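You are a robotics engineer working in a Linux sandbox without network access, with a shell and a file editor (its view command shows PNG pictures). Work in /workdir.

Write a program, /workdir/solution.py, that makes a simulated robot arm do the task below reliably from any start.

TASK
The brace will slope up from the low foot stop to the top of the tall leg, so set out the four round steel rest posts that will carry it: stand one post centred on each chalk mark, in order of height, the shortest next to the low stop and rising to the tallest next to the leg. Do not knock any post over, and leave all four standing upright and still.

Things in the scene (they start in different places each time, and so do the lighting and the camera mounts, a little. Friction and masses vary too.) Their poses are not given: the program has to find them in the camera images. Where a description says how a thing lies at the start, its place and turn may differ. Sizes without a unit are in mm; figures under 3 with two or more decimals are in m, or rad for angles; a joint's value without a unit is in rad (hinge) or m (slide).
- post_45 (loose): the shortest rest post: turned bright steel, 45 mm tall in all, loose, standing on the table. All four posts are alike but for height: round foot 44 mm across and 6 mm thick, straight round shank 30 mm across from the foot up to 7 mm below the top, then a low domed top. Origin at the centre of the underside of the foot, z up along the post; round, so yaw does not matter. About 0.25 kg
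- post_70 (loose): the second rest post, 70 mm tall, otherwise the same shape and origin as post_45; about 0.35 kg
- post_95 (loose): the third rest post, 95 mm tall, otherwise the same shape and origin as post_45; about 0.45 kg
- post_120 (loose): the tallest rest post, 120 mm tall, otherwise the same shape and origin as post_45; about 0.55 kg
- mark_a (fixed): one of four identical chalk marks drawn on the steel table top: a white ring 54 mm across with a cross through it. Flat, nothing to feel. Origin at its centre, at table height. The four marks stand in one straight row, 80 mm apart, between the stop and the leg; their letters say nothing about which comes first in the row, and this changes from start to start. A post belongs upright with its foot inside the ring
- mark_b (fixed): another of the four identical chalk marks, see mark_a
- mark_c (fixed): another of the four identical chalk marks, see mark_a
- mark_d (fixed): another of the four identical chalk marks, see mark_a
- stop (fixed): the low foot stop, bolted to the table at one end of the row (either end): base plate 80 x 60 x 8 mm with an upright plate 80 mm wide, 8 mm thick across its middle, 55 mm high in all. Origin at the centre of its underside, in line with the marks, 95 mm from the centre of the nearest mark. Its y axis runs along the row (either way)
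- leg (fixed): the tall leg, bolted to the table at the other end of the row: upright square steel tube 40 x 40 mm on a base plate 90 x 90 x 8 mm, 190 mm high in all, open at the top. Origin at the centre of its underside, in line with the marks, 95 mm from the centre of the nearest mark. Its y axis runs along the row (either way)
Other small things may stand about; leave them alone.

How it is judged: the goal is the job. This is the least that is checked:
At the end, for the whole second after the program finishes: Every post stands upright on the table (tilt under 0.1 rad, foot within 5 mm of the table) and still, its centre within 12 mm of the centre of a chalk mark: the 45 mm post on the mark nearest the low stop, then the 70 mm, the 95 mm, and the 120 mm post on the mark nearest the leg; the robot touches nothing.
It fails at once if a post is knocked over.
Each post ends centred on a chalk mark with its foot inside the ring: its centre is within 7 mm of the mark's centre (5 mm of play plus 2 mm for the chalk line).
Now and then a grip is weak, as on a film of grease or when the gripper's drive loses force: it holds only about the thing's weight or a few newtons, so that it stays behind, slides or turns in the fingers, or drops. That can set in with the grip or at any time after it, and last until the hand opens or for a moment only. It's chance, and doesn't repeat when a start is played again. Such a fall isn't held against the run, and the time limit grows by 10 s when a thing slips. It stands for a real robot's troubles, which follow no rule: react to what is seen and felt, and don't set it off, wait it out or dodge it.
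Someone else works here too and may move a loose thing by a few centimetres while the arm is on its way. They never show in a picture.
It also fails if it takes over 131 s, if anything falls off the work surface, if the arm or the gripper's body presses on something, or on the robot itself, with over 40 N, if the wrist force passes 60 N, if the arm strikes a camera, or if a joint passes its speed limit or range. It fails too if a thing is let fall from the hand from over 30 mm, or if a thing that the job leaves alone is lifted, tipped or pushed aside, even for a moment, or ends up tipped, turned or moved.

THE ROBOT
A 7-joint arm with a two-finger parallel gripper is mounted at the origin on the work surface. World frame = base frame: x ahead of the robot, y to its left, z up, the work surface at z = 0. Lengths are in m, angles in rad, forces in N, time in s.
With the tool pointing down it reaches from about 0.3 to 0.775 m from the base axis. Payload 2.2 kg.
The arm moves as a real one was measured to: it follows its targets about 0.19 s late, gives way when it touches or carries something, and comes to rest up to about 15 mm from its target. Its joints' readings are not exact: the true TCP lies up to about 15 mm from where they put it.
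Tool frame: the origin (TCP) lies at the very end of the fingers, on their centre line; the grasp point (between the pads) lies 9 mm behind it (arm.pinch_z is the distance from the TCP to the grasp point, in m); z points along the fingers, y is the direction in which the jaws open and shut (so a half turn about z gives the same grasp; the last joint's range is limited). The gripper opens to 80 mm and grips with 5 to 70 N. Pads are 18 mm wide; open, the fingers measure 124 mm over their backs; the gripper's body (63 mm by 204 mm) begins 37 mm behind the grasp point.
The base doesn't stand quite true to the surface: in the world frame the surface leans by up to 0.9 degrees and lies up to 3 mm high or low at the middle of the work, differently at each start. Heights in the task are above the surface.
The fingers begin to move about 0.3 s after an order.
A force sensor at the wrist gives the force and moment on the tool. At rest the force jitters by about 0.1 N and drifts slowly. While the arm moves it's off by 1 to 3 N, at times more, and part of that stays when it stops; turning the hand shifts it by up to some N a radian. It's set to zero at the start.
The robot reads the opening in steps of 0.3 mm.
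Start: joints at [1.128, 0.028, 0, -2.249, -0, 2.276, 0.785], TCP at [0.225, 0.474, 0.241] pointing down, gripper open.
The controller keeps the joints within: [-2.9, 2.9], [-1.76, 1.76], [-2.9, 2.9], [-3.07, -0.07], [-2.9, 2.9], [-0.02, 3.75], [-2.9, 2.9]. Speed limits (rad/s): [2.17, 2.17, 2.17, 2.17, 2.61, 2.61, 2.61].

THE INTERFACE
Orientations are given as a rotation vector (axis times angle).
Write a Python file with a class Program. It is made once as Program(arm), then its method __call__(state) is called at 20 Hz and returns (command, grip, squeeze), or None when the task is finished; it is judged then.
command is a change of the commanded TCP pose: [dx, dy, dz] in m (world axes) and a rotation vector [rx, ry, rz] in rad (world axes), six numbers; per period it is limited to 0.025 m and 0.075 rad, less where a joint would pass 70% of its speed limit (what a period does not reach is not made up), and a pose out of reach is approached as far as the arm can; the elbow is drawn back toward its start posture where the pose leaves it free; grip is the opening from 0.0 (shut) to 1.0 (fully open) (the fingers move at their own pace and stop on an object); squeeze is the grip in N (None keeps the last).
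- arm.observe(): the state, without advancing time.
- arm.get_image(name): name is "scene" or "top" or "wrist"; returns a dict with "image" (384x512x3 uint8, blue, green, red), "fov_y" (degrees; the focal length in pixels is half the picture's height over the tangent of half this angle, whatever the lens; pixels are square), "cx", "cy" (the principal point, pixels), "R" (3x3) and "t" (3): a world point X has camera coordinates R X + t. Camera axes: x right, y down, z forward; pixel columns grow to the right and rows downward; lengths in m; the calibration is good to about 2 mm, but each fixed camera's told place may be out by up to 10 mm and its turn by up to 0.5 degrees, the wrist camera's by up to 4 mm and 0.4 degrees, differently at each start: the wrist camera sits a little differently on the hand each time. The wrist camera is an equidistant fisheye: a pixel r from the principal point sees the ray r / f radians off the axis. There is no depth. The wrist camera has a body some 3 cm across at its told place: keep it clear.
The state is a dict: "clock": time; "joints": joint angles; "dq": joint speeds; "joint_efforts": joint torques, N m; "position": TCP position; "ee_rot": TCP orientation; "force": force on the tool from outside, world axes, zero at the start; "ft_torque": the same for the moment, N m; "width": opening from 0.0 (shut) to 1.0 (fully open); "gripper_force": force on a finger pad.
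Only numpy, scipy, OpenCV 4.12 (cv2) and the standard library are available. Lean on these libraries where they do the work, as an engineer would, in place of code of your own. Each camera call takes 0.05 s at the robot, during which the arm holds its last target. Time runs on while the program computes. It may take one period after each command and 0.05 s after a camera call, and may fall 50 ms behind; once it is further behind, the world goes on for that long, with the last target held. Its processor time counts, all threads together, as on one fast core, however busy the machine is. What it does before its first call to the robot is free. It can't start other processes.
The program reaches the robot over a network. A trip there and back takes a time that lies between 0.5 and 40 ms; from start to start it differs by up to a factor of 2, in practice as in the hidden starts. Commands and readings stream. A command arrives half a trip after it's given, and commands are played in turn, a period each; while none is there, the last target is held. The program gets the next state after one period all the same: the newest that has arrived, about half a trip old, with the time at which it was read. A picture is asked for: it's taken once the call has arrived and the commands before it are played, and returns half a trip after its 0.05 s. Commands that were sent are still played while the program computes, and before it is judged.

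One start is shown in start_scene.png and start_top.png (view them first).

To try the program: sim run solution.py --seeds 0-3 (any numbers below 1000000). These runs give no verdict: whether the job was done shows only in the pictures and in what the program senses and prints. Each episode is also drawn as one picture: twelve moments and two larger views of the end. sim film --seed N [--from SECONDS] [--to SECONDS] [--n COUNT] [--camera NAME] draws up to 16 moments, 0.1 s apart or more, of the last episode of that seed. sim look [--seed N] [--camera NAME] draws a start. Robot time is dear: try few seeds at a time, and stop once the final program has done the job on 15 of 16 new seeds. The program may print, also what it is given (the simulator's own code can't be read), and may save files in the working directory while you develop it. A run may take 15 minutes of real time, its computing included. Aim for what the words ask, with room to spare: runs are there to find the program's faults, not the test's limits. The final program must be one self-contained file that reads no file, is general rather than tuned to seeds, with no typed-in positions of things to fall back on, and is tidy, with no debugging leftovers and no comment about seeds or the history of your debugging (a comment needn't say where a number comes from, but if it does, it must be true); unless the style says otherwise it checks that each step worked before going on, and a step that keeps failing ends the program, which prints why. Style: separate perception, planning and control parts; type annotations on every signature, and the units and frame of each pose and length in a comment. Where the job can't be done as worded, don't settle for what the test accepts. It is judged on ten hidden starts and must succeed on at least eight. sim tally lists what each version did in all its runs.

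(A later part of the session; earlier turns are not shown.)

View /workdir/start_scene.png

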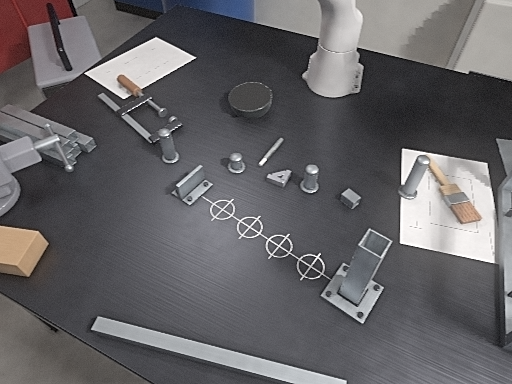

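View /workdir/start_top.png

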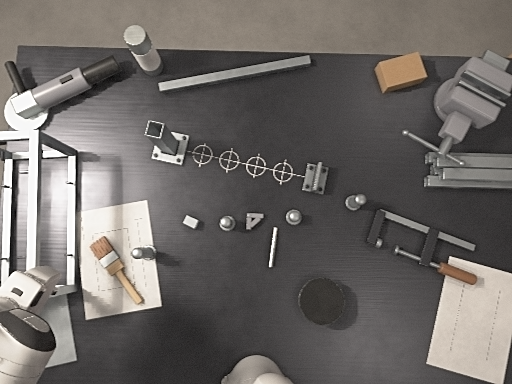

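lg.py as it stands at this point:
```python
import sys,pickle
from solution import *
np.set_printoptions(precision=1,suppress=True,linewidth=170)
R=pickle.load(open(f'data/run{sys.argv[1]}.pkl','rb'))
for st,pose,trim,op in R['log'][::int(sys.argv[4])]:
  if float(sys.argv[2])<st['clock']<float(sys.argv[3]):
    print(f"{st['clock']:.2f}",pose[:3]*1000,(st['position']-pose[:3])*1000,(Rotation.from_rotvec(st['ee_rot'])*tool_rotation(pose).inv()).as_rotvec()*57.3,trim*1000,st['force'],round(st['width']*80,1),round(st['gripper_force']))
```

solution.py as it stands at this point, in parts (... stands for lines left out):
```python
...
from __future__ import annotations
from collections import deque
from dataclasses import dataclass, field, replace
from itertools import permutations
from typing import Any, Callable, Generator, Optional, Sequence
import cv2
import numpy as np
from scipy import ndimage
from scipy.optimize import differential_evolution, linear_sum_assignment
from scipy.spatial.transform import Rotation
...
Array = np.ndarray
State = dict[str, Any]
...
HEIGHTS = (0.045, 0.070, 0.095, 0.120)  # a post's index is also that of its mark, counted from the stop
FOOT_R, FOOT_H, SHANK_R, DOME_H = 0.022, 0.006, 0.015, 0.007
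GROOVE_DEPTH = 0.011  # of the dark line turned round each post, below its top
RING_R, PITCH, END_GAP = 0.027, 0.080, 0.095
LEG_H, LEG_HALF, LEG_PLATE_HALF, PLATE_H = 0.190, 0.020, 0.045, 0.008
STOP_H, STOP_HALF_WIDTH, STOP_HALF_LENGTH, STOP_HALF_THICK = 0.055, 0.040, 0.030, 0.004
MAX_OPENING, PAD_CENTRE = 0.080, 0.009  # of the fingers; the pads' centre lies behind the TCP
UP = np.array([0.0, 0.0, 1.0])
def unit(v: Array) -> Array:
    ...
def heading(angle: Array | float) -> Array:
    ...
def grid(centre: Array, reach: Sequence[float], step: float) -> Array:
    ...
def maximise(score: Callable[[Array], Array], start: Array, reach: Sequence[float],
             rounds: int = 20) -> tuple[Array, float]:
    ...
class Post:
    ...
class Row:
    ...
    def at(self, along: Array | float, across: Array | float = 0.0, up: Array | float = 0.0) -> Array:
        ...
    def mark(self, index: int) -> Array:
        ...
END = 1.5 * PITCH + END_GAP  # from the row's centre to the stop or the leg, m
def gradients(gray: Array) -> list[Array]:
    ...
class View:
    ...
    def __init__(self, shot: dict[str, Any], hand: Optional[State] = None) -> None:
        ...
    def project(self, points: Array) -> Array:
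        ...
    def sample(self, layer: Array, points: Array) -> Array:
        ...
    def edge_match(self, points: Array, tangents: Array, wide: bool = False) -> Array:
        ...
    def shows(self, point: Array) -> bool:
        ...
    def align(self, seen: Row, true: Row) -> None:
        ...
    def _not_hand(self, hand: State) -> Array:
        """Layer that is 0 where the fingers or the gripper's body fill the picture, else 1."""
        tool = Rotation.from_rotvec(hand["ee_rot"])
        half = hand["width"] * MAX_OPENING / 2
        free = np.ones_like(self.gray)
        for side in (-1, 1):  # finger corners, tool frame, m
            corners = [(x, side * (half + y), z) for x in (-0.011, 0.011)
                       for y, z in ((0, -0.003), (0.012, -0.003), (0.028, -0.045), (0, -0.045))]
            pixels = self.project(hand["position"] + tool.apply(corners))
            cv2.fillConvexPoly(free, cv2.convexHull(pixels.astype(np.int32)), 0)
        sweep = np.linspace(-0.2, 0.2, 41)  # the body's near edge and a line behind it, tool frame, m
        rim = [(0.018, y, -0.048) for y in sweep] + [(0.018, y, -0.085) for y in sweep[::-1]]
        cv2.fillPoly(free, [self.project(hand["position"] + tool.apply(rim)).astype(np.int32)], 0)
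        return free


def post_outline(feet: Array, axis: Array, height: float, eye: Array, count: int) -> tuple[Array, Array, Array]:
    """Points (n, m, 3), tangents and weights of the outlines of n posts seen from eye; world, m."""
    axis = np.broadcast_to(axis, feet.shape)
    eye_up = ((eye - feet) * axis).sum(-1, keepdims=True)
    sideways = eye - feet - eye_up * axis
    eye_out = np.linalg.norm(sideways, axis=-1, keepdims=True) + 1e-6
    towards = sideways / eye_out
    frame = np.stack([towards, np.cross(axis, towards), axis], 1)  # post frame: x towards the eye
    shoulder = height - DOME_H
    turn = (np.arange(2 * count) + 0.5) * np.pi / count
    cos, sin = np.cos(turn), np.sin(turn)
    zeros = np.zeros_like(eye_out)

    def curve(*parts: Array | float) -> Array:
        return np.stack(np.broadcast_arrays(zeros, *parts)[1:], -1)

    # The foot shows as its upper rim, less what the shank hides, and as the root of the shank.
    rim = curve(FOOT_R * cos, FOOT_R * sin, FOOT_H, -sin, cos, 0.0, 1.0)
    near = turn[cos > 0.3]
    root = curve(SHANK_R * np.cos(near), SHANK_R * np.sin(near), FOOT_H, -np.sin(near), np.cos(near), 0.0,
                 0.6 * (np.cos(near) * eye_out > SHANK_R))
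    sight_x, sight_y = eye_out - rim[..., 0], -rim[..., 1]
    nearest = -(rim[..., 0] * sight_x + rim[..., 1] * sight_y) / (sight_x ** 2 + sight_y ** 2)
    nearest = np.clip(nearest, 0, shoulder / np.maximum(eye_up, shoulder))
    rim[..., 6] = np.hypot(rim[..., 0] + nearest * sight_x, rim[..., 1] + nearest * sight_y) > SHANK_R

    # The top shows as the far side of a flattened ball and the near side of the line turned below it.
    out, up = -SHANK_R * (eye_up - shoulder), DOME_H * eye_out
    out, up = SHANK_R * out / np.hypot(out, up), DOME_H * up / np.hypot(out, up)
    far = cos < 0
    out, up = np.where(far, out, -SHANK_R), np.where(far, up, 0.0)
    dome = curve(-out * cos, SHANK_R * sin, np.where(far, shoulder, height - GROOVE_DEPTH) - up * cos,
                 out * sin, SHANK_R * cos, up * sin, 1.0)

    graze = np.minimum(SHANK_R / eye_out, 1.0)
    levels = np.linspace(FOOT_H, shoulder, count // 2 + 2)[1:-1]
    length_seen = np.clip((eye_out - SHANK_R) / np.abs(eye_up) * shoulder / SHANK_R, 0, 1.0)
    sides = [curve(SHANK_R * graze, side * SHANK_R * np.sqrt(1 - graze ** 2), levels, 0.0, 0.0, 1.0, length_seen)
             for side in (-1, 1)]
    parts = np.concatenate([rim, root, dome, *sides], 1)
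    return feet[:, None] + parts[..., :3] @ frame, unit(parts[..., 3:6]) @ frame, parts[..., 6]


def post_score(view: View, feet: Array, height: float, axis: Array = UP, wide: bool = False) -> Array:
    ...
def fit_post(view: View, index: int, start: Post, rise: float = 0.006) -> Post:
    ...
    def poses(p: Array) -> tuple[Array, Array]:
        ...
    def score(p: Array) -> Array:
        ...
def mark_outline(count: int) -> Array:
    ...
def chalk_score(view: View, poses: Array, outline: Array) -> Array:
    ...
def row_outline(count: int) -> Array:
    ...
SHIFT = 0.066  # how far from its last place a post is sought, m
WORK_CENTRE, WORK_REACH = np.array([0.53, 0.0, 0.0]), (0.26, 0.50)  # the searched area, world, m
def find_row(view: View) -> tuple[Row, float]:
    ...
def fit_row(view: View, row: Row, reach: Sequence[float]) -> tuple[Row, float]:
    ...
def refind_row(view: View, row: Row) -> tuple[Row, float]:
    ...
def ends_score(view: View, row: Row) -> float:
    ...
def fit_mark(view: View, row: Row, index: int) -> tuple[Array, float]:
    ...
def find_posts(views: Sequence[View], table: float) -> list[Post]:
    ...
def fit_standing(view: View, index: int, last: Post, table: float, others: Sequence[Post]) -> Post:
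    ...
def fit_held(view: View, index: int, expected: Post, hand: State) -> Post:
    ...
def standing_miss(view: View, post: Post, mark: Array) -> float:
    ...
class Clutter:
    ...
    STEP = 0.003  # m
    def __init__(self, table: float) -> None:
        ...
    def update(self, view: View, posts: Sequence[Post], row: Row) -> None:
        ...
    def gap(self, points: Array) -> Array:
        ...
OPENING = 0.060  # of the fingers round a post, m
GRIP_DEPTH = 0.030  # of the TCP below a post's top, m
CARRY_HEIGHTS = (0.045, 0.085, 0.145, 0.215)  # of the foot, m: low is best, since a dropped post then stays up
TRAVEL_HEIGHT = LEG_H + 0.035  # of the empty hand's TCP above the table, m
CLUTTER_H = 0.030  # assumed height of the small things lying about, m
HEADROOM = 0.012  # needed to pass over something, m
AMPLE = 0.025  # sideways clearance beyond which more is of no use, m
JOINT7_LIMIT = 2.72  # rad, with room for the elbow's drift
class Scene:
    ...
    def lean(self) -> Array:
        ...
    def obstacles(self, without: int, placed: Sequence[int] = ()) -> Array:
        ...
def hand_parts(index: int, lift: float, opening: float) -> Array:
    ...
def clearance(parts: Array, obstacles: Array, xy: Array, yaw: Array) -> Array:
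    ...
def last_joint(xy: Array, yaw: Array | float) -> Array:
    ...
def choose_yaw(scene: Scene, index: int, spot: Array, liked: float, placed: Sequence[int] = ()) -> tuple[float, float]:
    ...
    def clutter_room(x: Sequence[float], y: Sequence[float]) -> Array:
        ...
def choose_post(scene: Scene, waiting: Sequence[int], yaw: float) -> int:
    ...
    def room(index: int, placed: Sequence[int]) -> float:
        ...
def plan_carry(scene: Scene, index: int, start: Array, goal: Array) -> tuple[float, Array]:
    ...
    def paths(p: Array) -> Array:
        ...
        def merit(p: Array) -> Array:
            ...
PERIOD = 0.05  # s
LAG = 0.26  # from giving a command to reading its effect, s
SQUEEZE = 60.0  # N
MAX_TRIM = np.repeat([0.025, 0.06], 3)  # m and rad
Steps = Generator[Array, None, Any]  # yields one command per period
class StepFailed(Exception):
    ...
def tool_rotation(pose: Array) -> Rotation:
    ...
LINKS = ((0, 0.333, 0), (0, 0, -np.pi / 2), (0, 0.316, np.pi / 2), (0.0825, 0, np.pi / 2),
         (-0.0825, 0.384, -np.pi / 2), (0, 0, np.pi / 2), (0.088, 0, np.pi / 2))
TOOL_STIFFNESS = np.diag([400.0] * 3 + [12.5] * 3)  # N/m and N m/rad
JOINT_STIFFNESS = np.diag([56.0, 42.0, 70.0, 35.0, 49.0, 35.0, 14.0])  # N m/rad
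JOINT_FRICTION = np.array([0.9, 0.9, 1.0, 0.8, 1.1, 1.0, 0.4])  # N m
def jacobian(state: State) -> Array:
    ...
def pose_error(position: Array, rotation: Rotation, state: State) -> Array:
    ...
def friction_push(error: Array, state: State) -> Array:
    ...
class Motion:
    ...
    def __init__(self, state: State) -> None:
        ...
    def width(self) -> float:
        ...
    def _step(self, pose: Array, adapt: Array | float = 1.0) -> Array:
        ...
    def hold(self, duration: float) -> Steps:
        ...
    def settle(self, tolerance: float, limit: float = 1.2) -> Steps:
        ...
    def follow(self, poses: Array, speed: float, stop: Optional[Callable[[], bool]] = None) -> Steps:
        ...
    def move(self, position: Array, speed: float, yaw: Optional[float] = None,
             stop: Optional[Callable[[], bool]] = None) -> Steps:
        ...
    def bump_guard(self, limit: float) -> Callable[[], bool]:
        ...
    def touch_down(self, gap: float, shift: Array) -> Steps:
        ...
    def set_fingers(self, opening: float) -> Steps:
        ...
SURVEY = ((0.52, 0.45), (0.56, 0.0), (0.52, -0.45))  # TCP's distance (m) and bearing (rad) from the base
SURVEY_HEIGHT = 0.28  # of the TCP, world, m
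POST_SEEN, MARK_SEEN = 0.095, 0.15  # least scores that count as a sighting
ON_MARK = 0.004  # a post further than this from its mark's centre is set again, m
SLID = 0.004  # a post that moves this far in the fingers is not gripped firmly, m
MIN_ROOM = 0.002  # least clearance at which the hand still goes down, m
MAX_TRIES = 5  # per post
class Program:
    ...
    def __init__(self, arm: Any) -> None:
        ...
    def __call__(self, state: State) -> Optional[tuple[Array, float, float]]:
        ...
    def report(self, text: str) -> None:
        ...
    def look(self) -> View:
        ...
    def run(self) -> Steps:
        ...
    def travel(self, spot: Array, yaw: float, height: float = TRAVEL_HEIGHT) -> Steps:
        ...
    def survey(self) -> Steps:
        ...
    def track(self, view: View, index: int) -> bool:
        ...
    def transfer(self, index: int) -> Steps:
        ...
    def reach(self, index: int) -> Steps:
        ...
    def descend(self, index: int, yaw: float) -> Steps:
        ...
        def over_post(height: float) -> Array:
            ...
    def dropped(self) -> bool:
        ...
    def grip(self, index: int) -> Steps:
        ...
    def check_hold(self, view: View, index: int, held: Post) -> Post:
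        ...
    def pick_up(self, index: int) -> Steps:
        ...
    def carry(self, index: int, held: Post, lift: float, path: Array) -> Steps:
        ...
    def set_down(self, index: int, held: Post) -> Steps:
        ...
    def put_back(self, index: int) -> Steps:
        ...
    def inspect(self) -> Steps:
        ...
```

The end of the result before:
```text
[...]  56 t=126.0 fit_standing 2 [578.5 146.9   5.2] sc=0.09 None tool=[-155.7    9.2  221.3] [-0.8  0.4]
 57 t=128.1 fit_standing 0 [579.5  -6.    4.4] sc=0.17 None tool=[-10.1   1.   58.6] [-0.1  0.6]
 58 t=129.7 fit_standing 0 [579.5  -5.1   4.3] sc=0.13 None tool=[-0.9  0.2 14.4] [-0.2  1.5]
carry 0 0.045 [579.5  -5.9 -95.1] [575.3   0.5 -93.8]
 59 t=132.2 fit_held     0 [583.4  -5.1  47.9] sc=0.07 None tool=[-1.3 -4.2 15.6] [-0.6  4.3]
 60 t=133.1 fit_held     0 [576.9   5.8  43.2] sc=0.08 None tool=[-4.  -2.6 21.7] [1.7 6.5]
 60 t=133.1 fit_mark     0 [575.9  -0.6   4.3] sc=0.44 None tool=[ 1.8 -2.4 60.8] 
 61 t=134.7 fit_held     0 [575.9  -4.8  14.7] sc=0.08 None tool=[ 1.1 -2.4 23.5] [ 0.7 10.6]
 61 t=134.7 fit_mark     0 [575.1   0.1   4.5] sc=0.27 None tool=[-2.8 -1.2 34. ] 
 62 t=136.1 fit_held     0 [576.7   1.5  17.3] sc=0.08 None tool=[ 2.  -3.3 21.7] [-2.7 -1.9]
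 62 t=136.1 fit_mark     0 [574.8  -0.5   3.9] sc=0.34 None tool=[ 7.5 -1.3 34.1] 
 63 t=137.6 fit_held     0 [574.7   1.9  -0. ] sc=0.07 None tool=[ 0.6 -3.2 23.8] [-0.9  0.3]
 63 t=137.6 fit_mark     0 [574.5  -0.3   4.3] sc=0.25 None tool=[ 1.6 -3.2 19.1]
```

```bash
cd /workdir; cp data/run0.pkl data/old2.pkl; cp data/run1.pkl data/old3.pkl; cat > t9.py <<'E'
import pickle
from solution import *
RR=[pickle.load(open(f'data/old{k}.pkl','rb')) for k in (2,3)]
o=[];o2=[]
for k,n in ((0,31),(0,32),(0,48),(0,51),(1,31),(1,33),(1,37)):
    _,im,st=RR[k]['shots'][n]; v=View(im,st)
    f=lambda a: cv2.resize(a[190:384,185:325],None,fx=2,fy=2,interpolation=cv2.INTER_CUBIC)
    o.append(f(im['image'])); o2.append(f(cv2.cvtColor((np.linalg.norm(v.edges,axis=2)*500).clip(0,255).astype(np.uint8),8)))
cv2.imwrite('m.png',np.vstack([np.hstack(o),np.hstack(o2)]))
E
python3 t9.py; python3 lg.py 0 38.5 45.5 2; python3 lg.py 0 69 75 3
```

View /workdir/m.png

```text
38.55 [597.6 -94.7 119. ] [-14.6 -29.4  -0.7] [0.1 0.  0.2] [ 1.7 -3.5  6.4 -6.6 -5.3 -9. ] [-0.2 -2.4 -3.4] 28.9 60
38.65 [603.3 -82.1 119.1] [-15.  -29.7  -0.4] [0.1 0.  0.1] [ 1.8 -3.7  6.4 -6.7 -5.4 -9.2] [ 0.2 -2.2 -4.1] 28.9 60
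38.75 [609.  -69.5 119.3] [-15.4 -30.   -0.2] [0.1 0.  0.1] [ 1.9 -3.8  6.4 -6.8 -5.4 -9.3] [ 0.6 -2.  -4. ] 28.9 60
38.85 [614.8 -57.  119.4] [-15.8 -30.2  -0. ] [0.  0.1 0.1] [ 2.  -3.9  6.3 -6.9 -5.5 -9.4] [ 0.3 -2.6 -3.7] 28.9 60
38.95 [620.6 -44.5 119.5] [-16.1 -30.4   0.1] [0.  0.1 0.1] [ 2.2 -4.   6.3 -6.9 -5.6 -9.4] [ 0.7 -1.8 -3.6] 28.9 60
39.05 [626.5 -32.1 119.7] [-16.4 -30.5   0.1] [0.  0.1 0. ] [ 2.4 -4.1  6.3 -7.  -5.7 -9.5] [ 0.3 -2.2 -3.5] 28.9 60
39.15 [632.4 -19.6 119.8] [-16.7 -30.7   0.2] [0.  0.1 0. ] [ 2.6 -4.2  6.2 -7.  -5.9 -9.6] [ 0.2 -1.9 -4. ] 28.9 60
39.25 [638.5  -7.2 119.9] [-17.  -30.8   0.3] [0.  0.1 0. ] [ 2.8 -4.2  6.1 -7.  -6.  -9.6] [-0.3 -2.1 -3.8] 28.9 60
39.35 [644.4   4.9 120. ] [-17.1 -30.7   0.3] [-0.   0.1  0. ] [ 3.1 -4.2  6.1 -7.  -6.1 -9.6] [-0.3 -1.9 -3.6] 28.9 60
39.45 [648.9  14.  120.1] [-15.6 -27.5   0.4] [-0.   0.1 -0. ] [ 3.3 -4.2  6.  -7.  -6.3 -9.6] [-0.5 -2.6 -3.2] 28.9 60
39.55 [650.5  17.3 120.1] [-11.4 -18.8   0.5] [-0.   0.1 -0. ] [ 3.5 -4.1  5.9 -6.9 -6.4 -9.6] [ 0.4 -2.1 -4.2] 28.9 60
39.65 [650.6  17.5 120.1] [-6.2 -8.4  0.4] [-0.  0.  0.] [ 3.8 -4.   5.9 -6.9 -6.5 -9.7] [ 0.7 -1.4 -3.6] 28.9 60
39.75 [650.6  17.5 120.1] [-2.5 -1.3 -0.1] [0.  0.  0.1] [ 4.1 -4.   5.9 -6.9 -6.5 -9.8] [ 0.6 -1.7 -3.7] 28.9 60
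39.85 [650.6  17.5 120.1] [-0.5  1.1 -0.9] [ 0. -0.  0.] [  4.2  -4.2   6.1  -7.   -6.4 -10. ] [ 0.5 -1.7 -3.6] 28.9 60
39.95 [650.6  17.5 120. ] [ 0.4  0.3 -1.3] [-0.  -0.  -0.1] [ 4.  -4.2  6.4 -6.8 -6.4 -9.5] [ 0.4 -2.  -3.8] 28.9 60
40.28 [650.5  17.1 118. ] [ 0.8 -2.9  0.7] [-0.1 -0.  -0.4] [ 3.8 -3.2  6.8 -6.3 -6.2 -7.7] [ 0.2 -2.2 -3.7] 28.9 60
40.38 [650.4  16.2 113.3] [ 1.  -2.   5.4] [-0.1 -0.  -0.4] [ 3.6 -2.6  7.  -6.  -6.1 -6.5] [ 0.4 -2.3 -3.9] 28.9 60
40.48 [650.3  15.6 107.8] [ 1.1 -1.4 10.8] [-0.1 -0.  -0.4] [ 3.5 -2.   7.1 -5.6 -6.  -5.3] [ 0.3 -2.5 -3.2] 28.9 60
40.58 [650.3  15.6 102.2] [ 0.5 -1.4 14.6] [-0.1  0.1 -0.3] [ 3.4 -1.6  6.9 -5.3 -6.4 -4.2] [ 0.5 -2.2 -3.4] 28.9 60
40.68 [650.3  15.6  96.6] [-0.2 -1.3 16. ] [-0.1  0.3 -0.3] [ 3.5 -1.4  6.5 -5.1 -7.5 -3.5] [ 0.6 -2.9 -3.2] 28.9 60
40.78 [650.3  15.6  91.1] [-0.3 -1.1 15.5] [-0.1  0.3 -0.2] [ 3.6 -1.2  6.2 -5.  -8.3 -3.1] [ 0.3 -2.6 -3.7] 28.9 60
40.88 [650.3  15.6  86.3] [-0.4 -1.  13.4] [-0.   0.3 -0.2] [ 3.6 -1.1  6.2 -5.  -9.1 -2.7] [-0.1 -2.2 -3.4] 28.9 60
40.98 [650.3  15.6  84.3] [-0.6 -1.   8.7] [-0.   0.3 -0.1] [ 3.7 -0.9  6.4 -5.  -9.8 -2.3] [ 0.2 -2.7 -4.1] 28.9 60
41.08 [650.3  15.6  84.1] [-0.8 -1.1  2.9] [-0.1  0.3 -0.1] [  3.9  -0.7   6.7  -4.7 -10.6  -2. ] [ 0.2 -2.4 -3.8] 28.9 60
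41.18 [650.3  15.6  84.1] [-1.1 -0.8 -1.1] [-0.1  0.3 -0.1] [  4.1  -0.6   7.   -4.1 -11.6  -1.8] [ 0.4 -2.4 -4.3] 28.9 60
41.28 [650.3  15.6  84.1] [-1.2 -0.7 -2.5] [-0.1  0.3 -0.1] [  4.3  -0.5   7.5  -3.7 -12.5  -1.6] [ 0.5 -2.5 -4.3] 28.9 60
41.38 [650.3  15.6  84.1] [-0.8 -0.7 -2.3] [-0.1  0.2 -0.1] [  4.5  -0.4   7.9  -3.3 -13.1  -1.4] [ 0.6 -2.4 -3.9] 28.9 60
41.48 [650.3  15.6  84.1] [-0.6 -0.7 -2.2] [-0.1  0.1 -0.1] [  4.5  -0.2   8.3  -2.9 -13.5  -1.2] [ 0.5 -1.9 -3.8] 28.9 60
41.58 [650.3  15.6  84.1] [-0.4 -0.7 -2. ] [-0.1  0.1 -0. ] [  4.6  -0.1   8.7  -2.5 -13.9  -1.1] [ 0.6 -2.3 -3.8] 28.9 60
41.88 [650.2  16.3  84.3] [ 0.4 -1.4 -1.1] [-0.1  0.  -0. ] [  4.6   0.1   9.   -2.  -14.   -1. ] [ 0.1 -2.1 -3.7] 28.9 60
41.98 [649.7  18.9  85.1] [ 0.9 -4.  -1.7] [-0.1 -0.  -0. ] [  4.5   0.3   9.2  -1.5 -14.   -0.9] [ 0.4 -2.2 -3.8] 28.9 60
42.08 [649.3  20.6  85.5] [ 1.3 -5.6 -2. ] [-0.1 -0.  -0. ] [  4.4   0.5   9.3  -1.2 -13.9  -0.7] [ 0.6 -2.6 -4. ] 28.9 60
42.18 [649.3  20.8  85.6] [ 1.5 -4.5 -1.5] [-0.1 -0.1  0.1] [  4.2   0.7   9.4  -0.9 -13.6  -0.9] [ 0.6 -2.7 -3.8] 28.9 60
42.28 [649.3  20.8  85.6] [ 1.7 -1.8 -0.8] [-0.1 -0.1  0.3] [  3.9   0.9   9.5  -0.6 -13.2  -2.1] [ 0.5 -2.5 -3.7] 28.9 60
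42.38 [649.3  20.8  85.6] [ 1.8  0.7 -0.2] [-0.1 -0.2  0.4] [  3.6   0.7   9.5  -0.3 -12.5  -3.6] [ 0.  -2.2 -3.7] 28.9 60
42.48 [649.3  20.8  85.6] [1.9 1.8 0.1] [ 0.  -0.2  0.3] [  3.2   0.3   9.5  -0.4 -11.9  -4.6] [ 0.6 -2.2 -3.8] 28.9 60
42.58 [649.3  20.8  85.6] [2.  0.9 0.2] [ 0.1 -0.2  0.1] [  2.8   0.1   9.4  -0.7 -11.2  -5. ] [ 0.2 -2.4 -3.5] 28.9 60
42.68 [649.3  20.8  85.6] [ 2.  -1.2  0.1] [-0.  -0.2 -0. ] [  2.5   0.4   9.4  -0.6 -10.5  -4.7] [ 0.7 -2.5 -3.7] 28.9 60
42.78 [648.6  20.9  84.5] [ 2.8 -2.7  1.2] [-0.1 -0.2 -0.1] [ 2.   1.   9.4 -0.1 -9.8 -4.3] [ 0.6 -2.5 -3.7] 28.9 60
43.10 [648.6  20.9  82.3] [ 2.7 -0.3  3.4] [-0.1 -0.2  0.1] [ 1.4  1.   9.4  0.3 -8.8 -4.7] [ 0.4 -2.6 -3.6] 28.9 60
43.20 [648.6  20.9  80.1] [2.4 0.1 5.3] [-0.1 -0.2  0.1] [ 0.9  1.   9.4  0.7 -8.2 -5.2] [ 0.4 -1.9 -3.6] 28.9 60
43.30 [648.6  20.9  77.9] [1.2 0.2 6.5] [-0. -0.  0.] [ 0.7  1.   9.4  0.7 -8.3 -5.2] [ 0.6 -2.6 -3.2] 28.9 60
43.40 [648.6  20.9  75.7] [-0.5  0.1  7.1] [ 0.   0.2 -0.1] [ 0.9  1.   9.4  0.5 -9.1 -4.9] [ 0.5 -2.4 -3.8] 28.9 60
43.50 [648.6  20.9  73.5] [-1.7 -0.3  7.8] [ 0.   0.3 -0.1] [  1.3   1.1   9.4   0.5 -10.   -4.7] [ 0.3 -2.2 -3.6] 28.9 60
43.60 [648.6  20.9  71.3] [-1.9 -0.7  8.3] [-0.   0.3 -0.1] [  1.6   1.2   9.4   0.7 -10.9  -4.4] [ 0.1 -2.4 -3.7] 28.9 60
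43.70 [648.6  20.9  69.1] [-1.9 -0.7  8.3] [-0.1  0.2 -0.1] [  2.    1.3   9.4   1.  -11.6  -4.2] [ 0.2 -2.3 -3.5] 28.9 60
43.80 [648.6  20.9  66.9] [-2.  -0.2  8.2] [-0.1  0.2 -0. ] [  2.3   1.4   9.4   1.3 -12.2  -4.1] [ 0.1 -2.1 -3.3] 28.9 60
43.90 [648.6  20.9  65.8] [-2.1 -0.1  6.9] [-0.1  0.2 -0. ] [  2.5   1.4   9.4   1.4 -12.5  -4.1] [-4.3 -1.4  8.6] 28.9 60
44.00 [648.6  20.9  65.8] [-1.4 -0.1  6.8] [-0.1  0.  -0. ] [  2.5   1.4   9.4   1.4 -12.5  -4.1] [-0.  -2.5 -1.3] 28.9 60
44.10 [648.6  20.9  65.8] [-1.3 -0.   6.8] [-0.1 -0.  -0. ] [  2.5   1.4   9.4   1.4 -12.5  -4.1] [ 0.1 -2.5 -1.3] 28.9 60
44.20 [648.6  20.9  72.6] [-1.3 -0.   0. ] [-0.1 -0.  -0. ] [  2.5   1.4   2.6   1.4 -12.5  -4.1] [-0.1 -2.4 -1.4] 28.9 60
44.52 [648.6  20.9  72.6] [-1.3 -0.  -0. ] [-0.1 -0.  -0. ] [  2.5   1.4   2.6   1.4 -12.5  -4.1] [ 0.  -2.4 -1.4] 28.9 60
44.62 [648.6  20.9  72.6] [-1.3 -0.  -0. ] [-0.1 -0.  -0. ] [  2.5   1.4   2.6   1.4 -12.5  -4.1] [ 0.  -2.5 -1.3] 28.9 60
44.72 [648.6  20.9  72.6] [-1.3 -0.1 -0. ] [-0.1 -0.  -0. ] [  2.5   1.4   2.6   1.4 -12.5  -4.1] [-0.  -2.4 -1.4] 28.9 60
44.82 [648.6  20.9  72.6] [-0.8 -0.1  0.3] [-0.1 -0.1 -0. ] [  2.5   1.4   2.6   1.4 -12.5  -4.1] [ 0.5 -2.6  0. ] 34.2 0
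44.92 [648.6  20.9  72.6] [ 0.  -0.2  0.9] [-0.1 -0.3 -0. ] [  2.5   1.4   2.6   1.4 -12.5  -4.1] [ 0.4 -2.2 -0. ] 43.7 0
45.02 [648.6  20.9  72.6] [ 0.4 -0.3  1.2] [-0.1 -0.3 -0. ] [  2.5   1.4   2.6   1.4 -12.5  -4.1] [ 0.5 -2.6  0. ] 53.6 0
45.12 [648.6  20.9  72.6] [ 0.5 -0.4  1.3] [-0.1 -0.3 -0. ] [  2.5   1.4   2.6   1.4 -12.5  -4.1] [ 0.5 -2.5 -0.1] 59.1 0
45.22 [648.6  20.9  72.6] [ 0.5 -0.4  1.3] [-0.1 -0.3 -0. ] [  2.5   1.4   2.6   1.4 -12.5  -4.1] [ 0.3 -2.5 -0.1] 59.8 0
45.32 [648.6  20.9  73.5] [ 0.5 -0.5  0.4] [-0.1 -0.3 -0. ] [  2.4   1.5   2.2   1.7 -11.   -3.9] [ 0.4 -2.4 -0.4] 60.1 0
45.42 [648.6  20.9  79.4] [ 0.6 -0.5 -5.5] [-0.1 -0.3 -0.1] [ 2.3  1.6  2.   1.9 -9.9 -3.7] [ 0.3 -2.6 -0.2] 60.1 0
69.14 [569.4  42.1 235.7] [ 37.7 -31.2  -5.5] [  0.3   0.4 -16.4] [-0.6 -0.6 -1.1 -3.2  1.4 -7.5] [ 0.2 -2.3  0.3] 60.1 0
69.29 [552.   63.8 235.7] [ 36.5 -30.8  -4.4] [  0.3   0.5 -16.4] [-0.8 -0.7 -1.  -3.2  1.2 -7.3] [ 0.  -1.9 -0.8] 60.1 0
69.44 [534.6  85.5 235.7] [ 35.3 -30.9  -4.2] [  0.3   0.5 -16.4] [-1.  -0.9 -0.9 -3.3  0.9 -7.2] [ 1.5 -2.  -0. ] 60.1 0
69.59 [517.2 107.2 235.7] [ 34.3 -31.   -4.2] [  0.2   0.5 -16.3] [-1.1 -1.  -0.8 -3.3  0.6 -7.1] [ 0.6 -1.9  0. ] 60.1 0
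69.74 [499.7 128.9 235.7] [ 33.7 -31.6  -4.1] [ -0.    0.4 -16.3] [-1.2 -1.1 -0.7 -3.2  0.3 -6.9] [ 1.3 -2.5 -0.2] 60.1 0
69.89 [482.6 150.3 235.7] [ 33.  -32.4  -3.9] [ -0.1   0.3 -16.2] [-1.3 -1.2 -0.6 -3.1  0.1 -6.8] [ 1.7 -1.8  0.9] 60.1 0
70.04 [469.1 167.1 235.7] [ 28.5 -27.9  -3.7] [ -0.2   0.3 -14.1] [-1.4 -1.3 -0.5 -2.9 -0.2 -6.6] [ 2.1 -1.2 -0.3] 60.1 0
70.19 [462.9 174.8 235.7] [ 17.8 -15.6  -3.2] [-0.3  0.3 -8.9] [-1.5 -1.4 -0.4 -2.6 -0.4 -6.2] [ 1.5 -1.2  0.4] 60.1 0
70.34 [462.  176.  235.7] [ 6.4 -3.7 -2.5] [-0.4  0.3 -3.5] [-1.7 -1.5 -0.2 -2.  -1.  -4.5] [ 0.1 -0.3  0.3] 60.1 0
70.49 [462.  176.  235.7] [ 0.8  0.7 -1.7] [-0.5  0.2 -1. ] [-1.9 -1.7  0.2 -0.1 -1.8 -1. ] [ 0.9 -0.1  0.3] 60.1 0
70.64 [462.  176.  235.7] [ 0.2 -0.9 -1.4] [-0.5  0.2 -0.3] [-1.9 -1.6  0.6  2.  -2.4  0.2] [ 1.  -0.8  0.1] 60.1 0
70.79 [462.  176.  235.7] [ 1.6 -4.7 -1.3] [-0.3  0.2 -0.2] [-2.3 -0.4  0.9  3.3 -3.1  1. ] [ 0.9 -1.6  0.1] 60.1 0
70.94 [462.  176.  235.7] [ 1.5 -3.9 -1.2] [-0.2  0.1  0. ] [-2.8  0.8  1.2  4.3 -3.6  1.1] [ 1.3 -1.5 -0.3] 60.1 0
71.30 [462.1 176.1 232.5] [-0.5  1.6  2.8] [-0.1  0.   0.5] [-2.6  0.3  1.4  5.2 -4.1 -2.2] [ 1.1 -1.  -0.1] 60.1 0
71.45 [463.  176.4 215.1] [-0.8 -0.8 19.8] [-0.1  0.   0.2] [-2.6  0.2  1.4  5.6 -4.3 -3.8] [ 1.5 -0.5  0.5] 60.1 0
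71.60 [464.3 176.9 186.8] [-1.7 -4.2 42.4] [ 0.1 -0.3 -0.1] [-2.7  0.8  1.4  5.4 -3.8 -3.4] [ 0.8 -1.5  1.5] 60.1 0
71.75 [465.7 177.4 157.5] [-4.2 -2.3 52.4] [ 0.4 -0.6 -0. ] [-2.6  1.   1.2  5.  -3.1 -3.4] [ 1.  -1.1  1.1] 60.1 0
71.90 [467.  177.9 128.2] [-6.4 -0.2 52.5] [ 0.3 -0.6  0.1] [-2.4  0.9  1.   4.7 -2.6 -3.5] [ 0.7 -1.5  0.7] 60.1 0
72.05 [468.4 178.5  99.1] [-6.3 -1.9 50.8] [ 0.3 -0.4 -0. ] [-2.2  0.9  0.9  4.4 -2.1 -3.6] [ 0.6 -1.4  1. ] 60.1 0
72.20 [469.5 178.9  76.7] [-5.7 -4.2 43.5] [ 0.3 -0.3 -0.1] [-2.   1.1  0.8  4.1 -1.8 -3.5] [ 1.3 -1.2 -0.4] 60.1 0
72.35 [469.8 179.   69.8] [-6.2 -3.7 23. ] [ 0.3 -0.1 -0.1] [-1.7  1.4  0.6  3.7 -1.7 -3.4] [ 1.3 -2.1 -0.9] 60.1 0
72.50 [469.8 179.   69.6] [-5.8 -2.1  4. ] [ 0.2  0.3 -0. ] [-1.   1.6  0.4  3.2 -2.1 -3.4] [ 1.1 -1.1 -0.8] 60.1 0
72.65 [469.8 179.   69.6] [-3.9 -1.  -2.6] [0.2 0.4 0. ] [ 0.2  1.9  1.   2.4 -4.1 -3.5] [ 0.6 -0.9 -0.1] 60.1 0
72.80 [469.8 179.   69.6] [-1.   0.1 -1.6] [0.1 0.1 0.1] [ 0.5  1.9  1.6  1.8 -5.  -3.9] [ 0.9 -1.5  0. ] 60.1 0
72.95 [469.8 179.   69.6] [ 1.2  1.1 -0.2] [ 0.1 -0.1  0.2] [ 0.1  1.6  1.6  1.1 -4.2 -4.6] [ 0.8 -0.8  0.1] 60.1 0
73.10 [469.8 179.   69.4] [1.4 1.  0. ] [ 0.1 -0.2  0.2] [-0.3  1.3  1.6  0.8 -3.3 -5.5] [ 1.1 -0.8 -0. ] 60.1 0
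73.58 [469.4 179.5  65.2] [ 2.2 -0.6  4.2] [ 0.  -0.2  0.1] [-1.1  1.4  1.7  0.8 -2.  -6. ] [ 0.8 -1.2 -0. ] 60.1 0
73.72 [468.6 180.5  56.9] [ 2.5 -1.7 12.2] [-0.  -0.1  0.1] [-1.5  1.4  1.5  0.8 -1.1 -6.4] [ 1.1 -0.9  0.6] 60.1 0
73.88 [467.8 181.6  48.4] [ 1.2 -2.4 17.1] [-0.2 -0.   0.1] [-1.5  1.6  0.8  1.5 -1.3 -6.8] [ 1.1 -1.1  0.3] 60.1 0
74.03 [467.  182.6  39.9] [ 0.3 -2.1 17.4] [-0.2 -0.   0.1] [-1.3  1.7  0.1  2.2 -1.2 -7.3] [ 0.9 -1.   0.3] 60.1 0
74.17 [466.2 183.6  31.4] [-1.  -2.3 15.7] [-0.2  0.   0.1] [-0.9  1.8 -0.3  2.9 -1.3 -7.8] [ 0.9 -0.9  0.3] 60.1 0
74.33 [465.7 184.4  25.2] [-1.9 -2.5 12.4] [-0.2  0.1  0.1] [-0.2  2.  -0.4  3.4 -1.5 -8.2] [ 0.8 -0.9 -0.4] 60.1 0
74.47 [465.6 184.5  24.4] [-2.2 -1.7  5. ] [-0.2  0.1  0.1] [ 0.3  2.3 -0.5  4.  -1.8 -8.7] [ 0.1 -0.6  0.1] 60.1 0
74.62 [465.6 184.5  24.4] [-1.8 -0.9 -0.1] [-0.1  0.2  0. ] [ 0.8  2.5 -0.5  4.5 -2.6 -8.9] [ 1.2 -1.3  0. ] 60.1 0
74.78 [465.6 184.5  24.4] [-0.6 -0.4 -1.3] [-0.1  0.1 -0. ] [ 1.   2.6 -0.2  4.9 -3.1 -9. ] [ 1.1 -1.   0.2] 60.1 0
```

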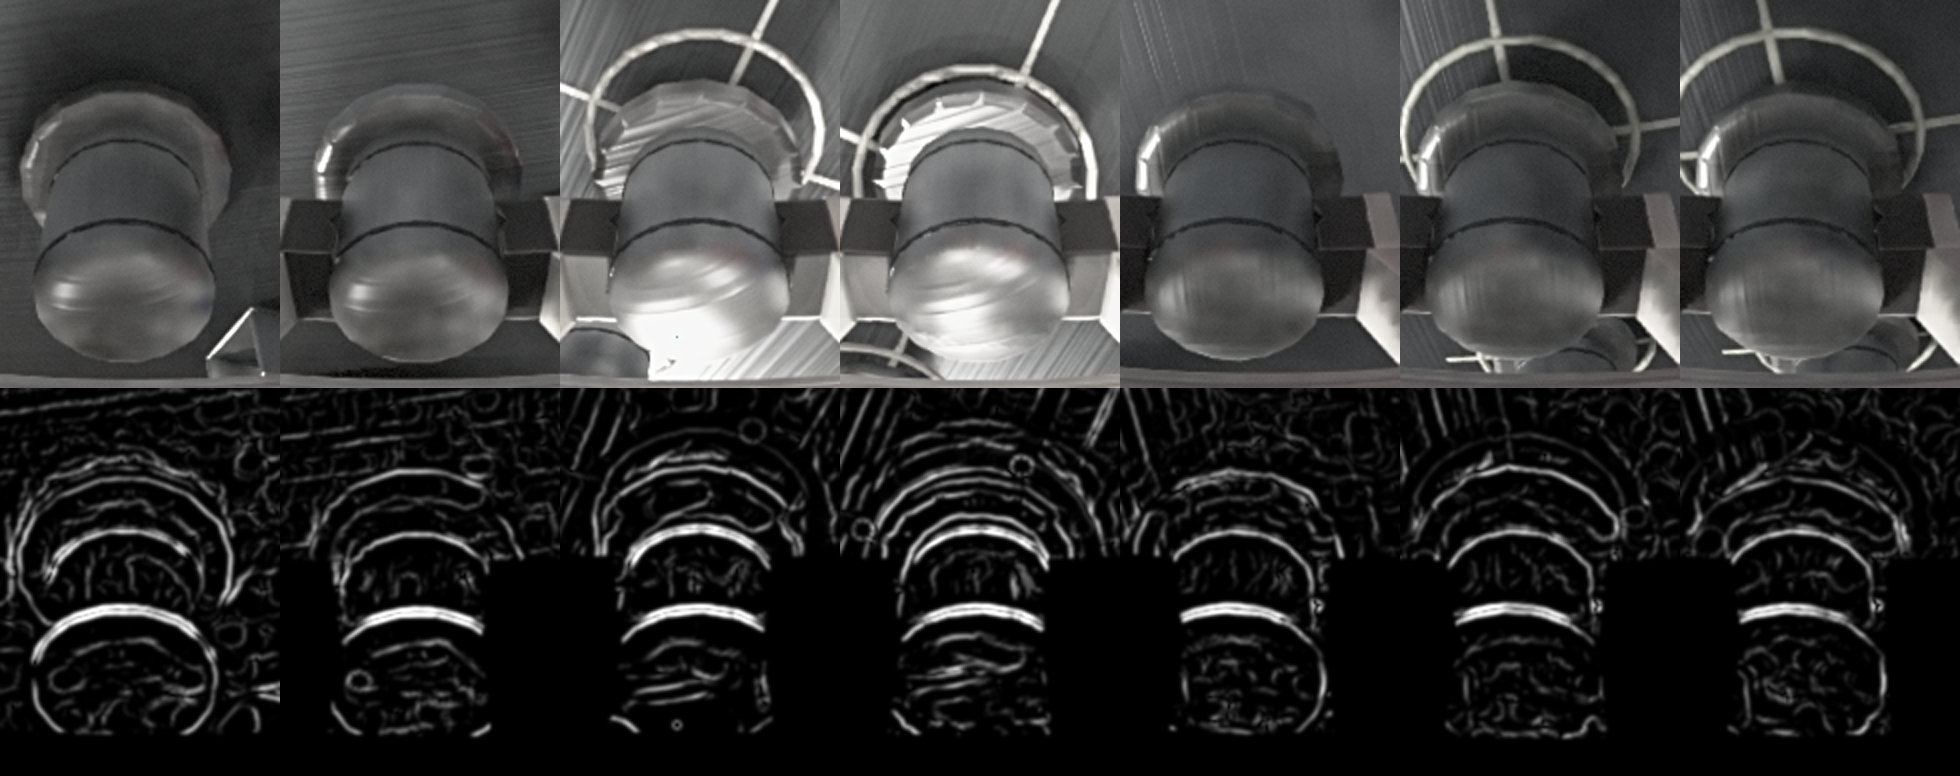

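```bash
cd /workdir; python3 - <<'E'
exec(open('ed.py').read())
rep("((0, -0.003), (0.012, -0.003), (0.028, -0.045), (0, -0.045))","((0.002, -0.004), (0.012, -0.004), (0.028, -0.045), (0.007, -0.045))")
rep("[(0.018, y, -0.048) for y in sweep]","[(0.012, y, -0.048) for y in sweep]")
rep("rim = curve(FOOT_R * cos, FOOT_R * sin, FOOT_H, -sin, cos, 0.0, 1.0)","rim = curve(P['rr'] * cos, P['rr'] * sin, P['rz'], -sin, cos, 0.0, 1.0)")
rep("np.hypot(rim[..., 0] + nearest * sight_x, rim[..., 1] + nearest * sight_y) > SHANK_R","P['wr']*(np.hypot(rim[..., 0] + nearest * sight_x, rim[..., 1] + nearest * sight_y) > SHANK_R)")
rep("np.sin(near), FOOT_H, -np","np.sin(near), P['oz'], -np")
rep("0.6 * (np.cos(near)","P['wo'] * (np.cos(near)")
rep("height - GROOVE_DEPTH)","height - P['gz'])")
rep("out * sin, SHANK_R * cos, up * sin, 1.0)","out * sin, SHANK_R * cos, up * sin, np.where(far,1.0,P['wg']))")
rep("shoulder / SHANK_R, 0, 1.0)","shoulder / SHANK_R, 0, 1.0)*P['ws']")
rep("def unit(","P=dict(rr=.022,rz=.006,wr=1.,oz=.006,wo=.6,gz=.011,wg=1.,ws=1.)\ndef unit(")
open('exp.py','w').write(s)
E
cat > t10.py <<'E'
import pickle,time,exp
from exp import *
from multiprocessing import Pool
np.set_printoptions(precision=1,suppress=True,linewidth=170)
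RR=[pickle.load(open(f'data/old{k}.pkl','rb')) for k in (2,3)]
G=[(0,3,range(8,12),(-1,1,90.5)),(0,2,range(15,20),(-.5,1.5,65)),(0,1,range(25,29),(-.5,1.3,38.5)),(0,0,range(46,56),(0,.5,14)),(1,3,range(8,12),(-.5,-3,89)),(1,2,range(15,21),(-1.5,-4,63.7)),(1,1,range(24,28),(0,-3,39)),(1,0,range(31,41),(0,-3.5,14)),(1,0,range(48,52),(0,-3.5,14)),(1,0,range(59,64),(0,-3.5,14))]
VV={(k,n):View(*RR[k]['shots'][n][1:]) for k,i,ns,f in G for n in ns}
def ev(p,full=False,verb=False):
    exp.P.update(p); sc=[];sd=[]
    for k,i,ns,f in G:
        o=[]
        for n in ns:
            st=RR[k]['shots'][n][2]; T=Rotation.from_rotvec(st['ee_rot'])
            e=Post(st['position']+T.apply(np.array(f)/1000),T.apply([0,0,-1]))
            r=fit_held(VV[k,n],i,e,st) if full else fit_post(VV[k,n],i,e)
            o.append(np.r_[T.inv().apply(r.foot-st['position'])*1000,T.inv().apply(r.axis)[:2]*57.3,r.score*100])
        o=np.array(o); sc.append(o[:,5].mean()); sd.append(o[:,:5].std(0))
        if verb: print(k,i); print(o.T)
    return np.mean(sc),np.mean(sd,0)
if __name__=='__main__':
  B=dict(exp.P); B.update(wo=1.5,wg=1.5,wr=.6,ws=.6)
  with Pool(4) as pool:
    print('base',ev(dict(exp.P)))
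    for nm,vals in (('oz',[.005,.006,.007,.008,.009]),('gz',[.0095,.0105,.011,.012,.013]),('rr',[.0205,.021,.0215,.022,.0225]),('rz',[.002,.003,.004,.005,.006]),('oz',[.006,.0065,.007,.008,.009])):
        r=pool.map(ev,[{**B,nm:v} for v in vals]); B[nm]=vals[np.argmax([x[0] for x in r])]
        for v,x in zip(vals,r): print(nm,v,round(x[0],2),np.round(x[1],2).tolist())
  print(B); ev(B,True,True)
E
OMP_NUM_THREADS=1 python3 t10.py
```

```text
base (np.float64(13.821545444045503), array([1.7, 0.4, 1. , 1.3, 0.3]))
oz 0.005 16.05 [1.46, 0.42, 1.2, 1.01, 0.48]
oz 0.006 16.4 [1.16, 0.42, 0.87, 0.96, 0.39]
oz 0.007 17.34 [0.93, 0.34, 0.84, 0.76, 0.3]
oz 0.008 18.03 [0.53, 0.29, 0.59, 0.28, 0.2]
oz 0.009 18.36 [0.8, 0.29, 0.76, 0.43, 0.2]
gz 0.0095 17.64 [0.74, 0.31, 0.8, 0.28, 0.21]
gz 0.0105 18.27 [0.78, 0.29, 0.82, 0.43, 0.18]
gz 0.011 18.36 [0.8, 0.29, 0.76, 0.43, 0.2]
gz 0.012 18.37 [0.88, 0.29, 0.92, 0.56, 0.23]
gz 0.013 18.22 [0.91, 0.3, 1.22, 0.6, 0.21]
rr 0.0205 18.04 [0.82, 0.33, 1.12, 0.56, 0.22]
rr 0.021 18.25 [0.75, 0.36, 1.1, 0.55, 0.23]
rr 0.0215 18.34 [0.72, 0.28, 1.06, 0.53, 0.19]
rr 0.022 18.37 [0.88, 0.29, 0.92, 0.56, 0.23]
rr 0.0225 18.37 [0.93, 0.3, 1.02, 0.69, 0.24]
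rz 0.002 18.65 [0.64, 0.28, 0.94, 0.56, 0.21]
rz 0.003 18.68 [0.76, 0.28, 0.85, 0.5, 0.19]
rz 0.004 18.58 [0.91, 0.27, 1.03, 0.63, 0.19]
rz 0.005 18.54 [0.92, 0.26, 1.01, 0.6, 0.2]
rz 0.006 18.37 [0.88, 0.29, 0.92, 0.56, 0.23]
oz 0.006 17.08 [1.37, 0.33, 0.88, 1.2, 0.33]
oz 0.0065 17.57 [0.85, 0.32, 0.77, 0.81, 0.26]
oz 0.007 17.89 [0.69, 0.29, 0.71, 0.43, 0.24]
oz 0.008 18.32 [0.77, 0.29, 0.91, 0.55, 0.25]
oz 0.009 18.68 [0.76, 0.28, 0.85, 0.5, 0.19]
{'rr': 0.022, 'rz': 0.003, 'wr': 0.6, 'oz': 0.009, 'wo': 1.5, 'gz': 0.012, 'wg': 1.5, 'ws': 0.6}
0 3
[[-2.4 -2.7  0.  -1.5]
 [ 0.9  1.1  1.5  1.2]
 [90.6 91.5 91.4 90.8]
 [-0.2 -0.9 -2.  -0.6]
 [ 0.2  0.2 -0.  -0. ]
 [25.8 24.7 25.3 24.7]]
0 2
[[-1.1 -0.6  0.9  1.  -1.3]
 [ 1.3  1.7  2.   1.7  1.7]
 [64.8 64.5 64.7 64.4 65.1]
 [ 0.  -0.7 -1.  -0.9  0. ]
 [-0.5 -0.4 -0.4 -0.3 -0.4]
 [23.2 23.8 24.7 23.8 23.4]]
0 1
[[-3.  -2.6 -2.3 -2.3]
 [ 1.   1.6  1.6  1.3]
 [38.5 39.  39.  38.8]
 [-0.1 -0.  -0.3 -0.4]
 [-0.4 -0.3 -0.2 -0.2]
 [19.2 19.9 17.7 20.6]]
0 0
[[-3.3 -3.1 -4.6 -4.3 -4.6 -4.1 -3.7 -4.3 -3.8 -4.1]
 [ 0.7  0.5  0.4  1.1  0.7  1.2  0.4  1.7  0.3  1.9]
 [15.5 16.8 16.8 16.8 16.2 16.2 16.  16.6 16.1 16.4]
 [-0.1 -2.1 -0.5 -0.5 -0.1  0.1 -0.2 -0.3 -0.4 -0.2]
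 [ 0.5  1.5  1.2 -0.2  0.5  0.5  0.7 -0.3  0.8 -0.3]
 [18.5 20.1 19.1 19.4 19.  19.  19.8 18.2 19.8 18.7]]
1 3
[[-2.5 -1.7 -0.4 -2.1]
 [-2.6 -2.9 -2.6 -2.8]
 [92.2 90.7 89.9 90.2]
 [-1.1 -0.4 -1.   0. ]
 [ 0.1 -0.1 -0.5 -0.1]
 [19.6 19.7 20.6 22.3]]
1 2
[[ 0.1 -4.4 -2.9 -2.7 -3.4 -3. ]
 [-4.3 -4.3 -3.5 -3.8 -4.3 -4. ]
 [62.3 65.  62.9 62.6 62.9 63.6]
 [-1.6 -0.9  0.4  0.4  0.4 -0.5]
 [ 0.5  1.   0.6  0.5  0.7  0.8]
 [16.4 16.7 17.1 17.9 17.1 17.9]]
1 1
[[-2.  -0.5 -1.4 -0.6]
 [-3.4 -3.2 -3.4 -3.3]
 [39.8 36.7 36.8 36.6]
 [-0.1 -0.4 -0.2 -0.2]
 [ 0.5  0.5  0.2  0.2]
 [19.8 17.4 15.2 16.3]]
1 0
[[-4.6 -3.9 -4.1 -3.7 -4.3 -4.5 -4.2 -4.5 -4.2 -4.5]
 [-3.5 -3.  -2.3 -3.1 -3.  -3.4 -2.9 -3.4 -2.9 -3.4]
 [16.3 16.  16.5 16.1 16.2 16.2 16.1 16.3 16.  16.2]
 [ 0.4  0.5  0.5  0.6  0.4  0.4  0.4  0.4  0.4  0.4]
 [ 0.6  0.6  0.5  0.6  0.4  0.5  0.4  0.5  0.4  0.5]
 [17.  15.4 13.8 15.  14.4 15.3 14.4 15.5 14.  15.4]]
1 0
[[-3.  -2.7 -4.3 -4.9]
 [-3.7 -3.2 -2.8 -3. ]
 [12.8 12.6 16.8 17.4]
 [ 1.2  1.4 -0.5  1.6]
 [ 0.7  0.7  0.8  0.3]
 [14.8 15.1 13.5 14.8]]
1 0
[[-3.6 -2.6 -4.9 -4.4 -4.6]
 [-3.8 -2.9 -2.4 -2.9 -3.2]
 [13.5 12.1 16.  16.6 16.4]
 [ 0.8  2.   0.1 -0.1 -0.5]
 [ 0.8  0.2  0.6 -0.1  0.5]
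 [14.6 15.5 14.4 15.3 14.6]]
```

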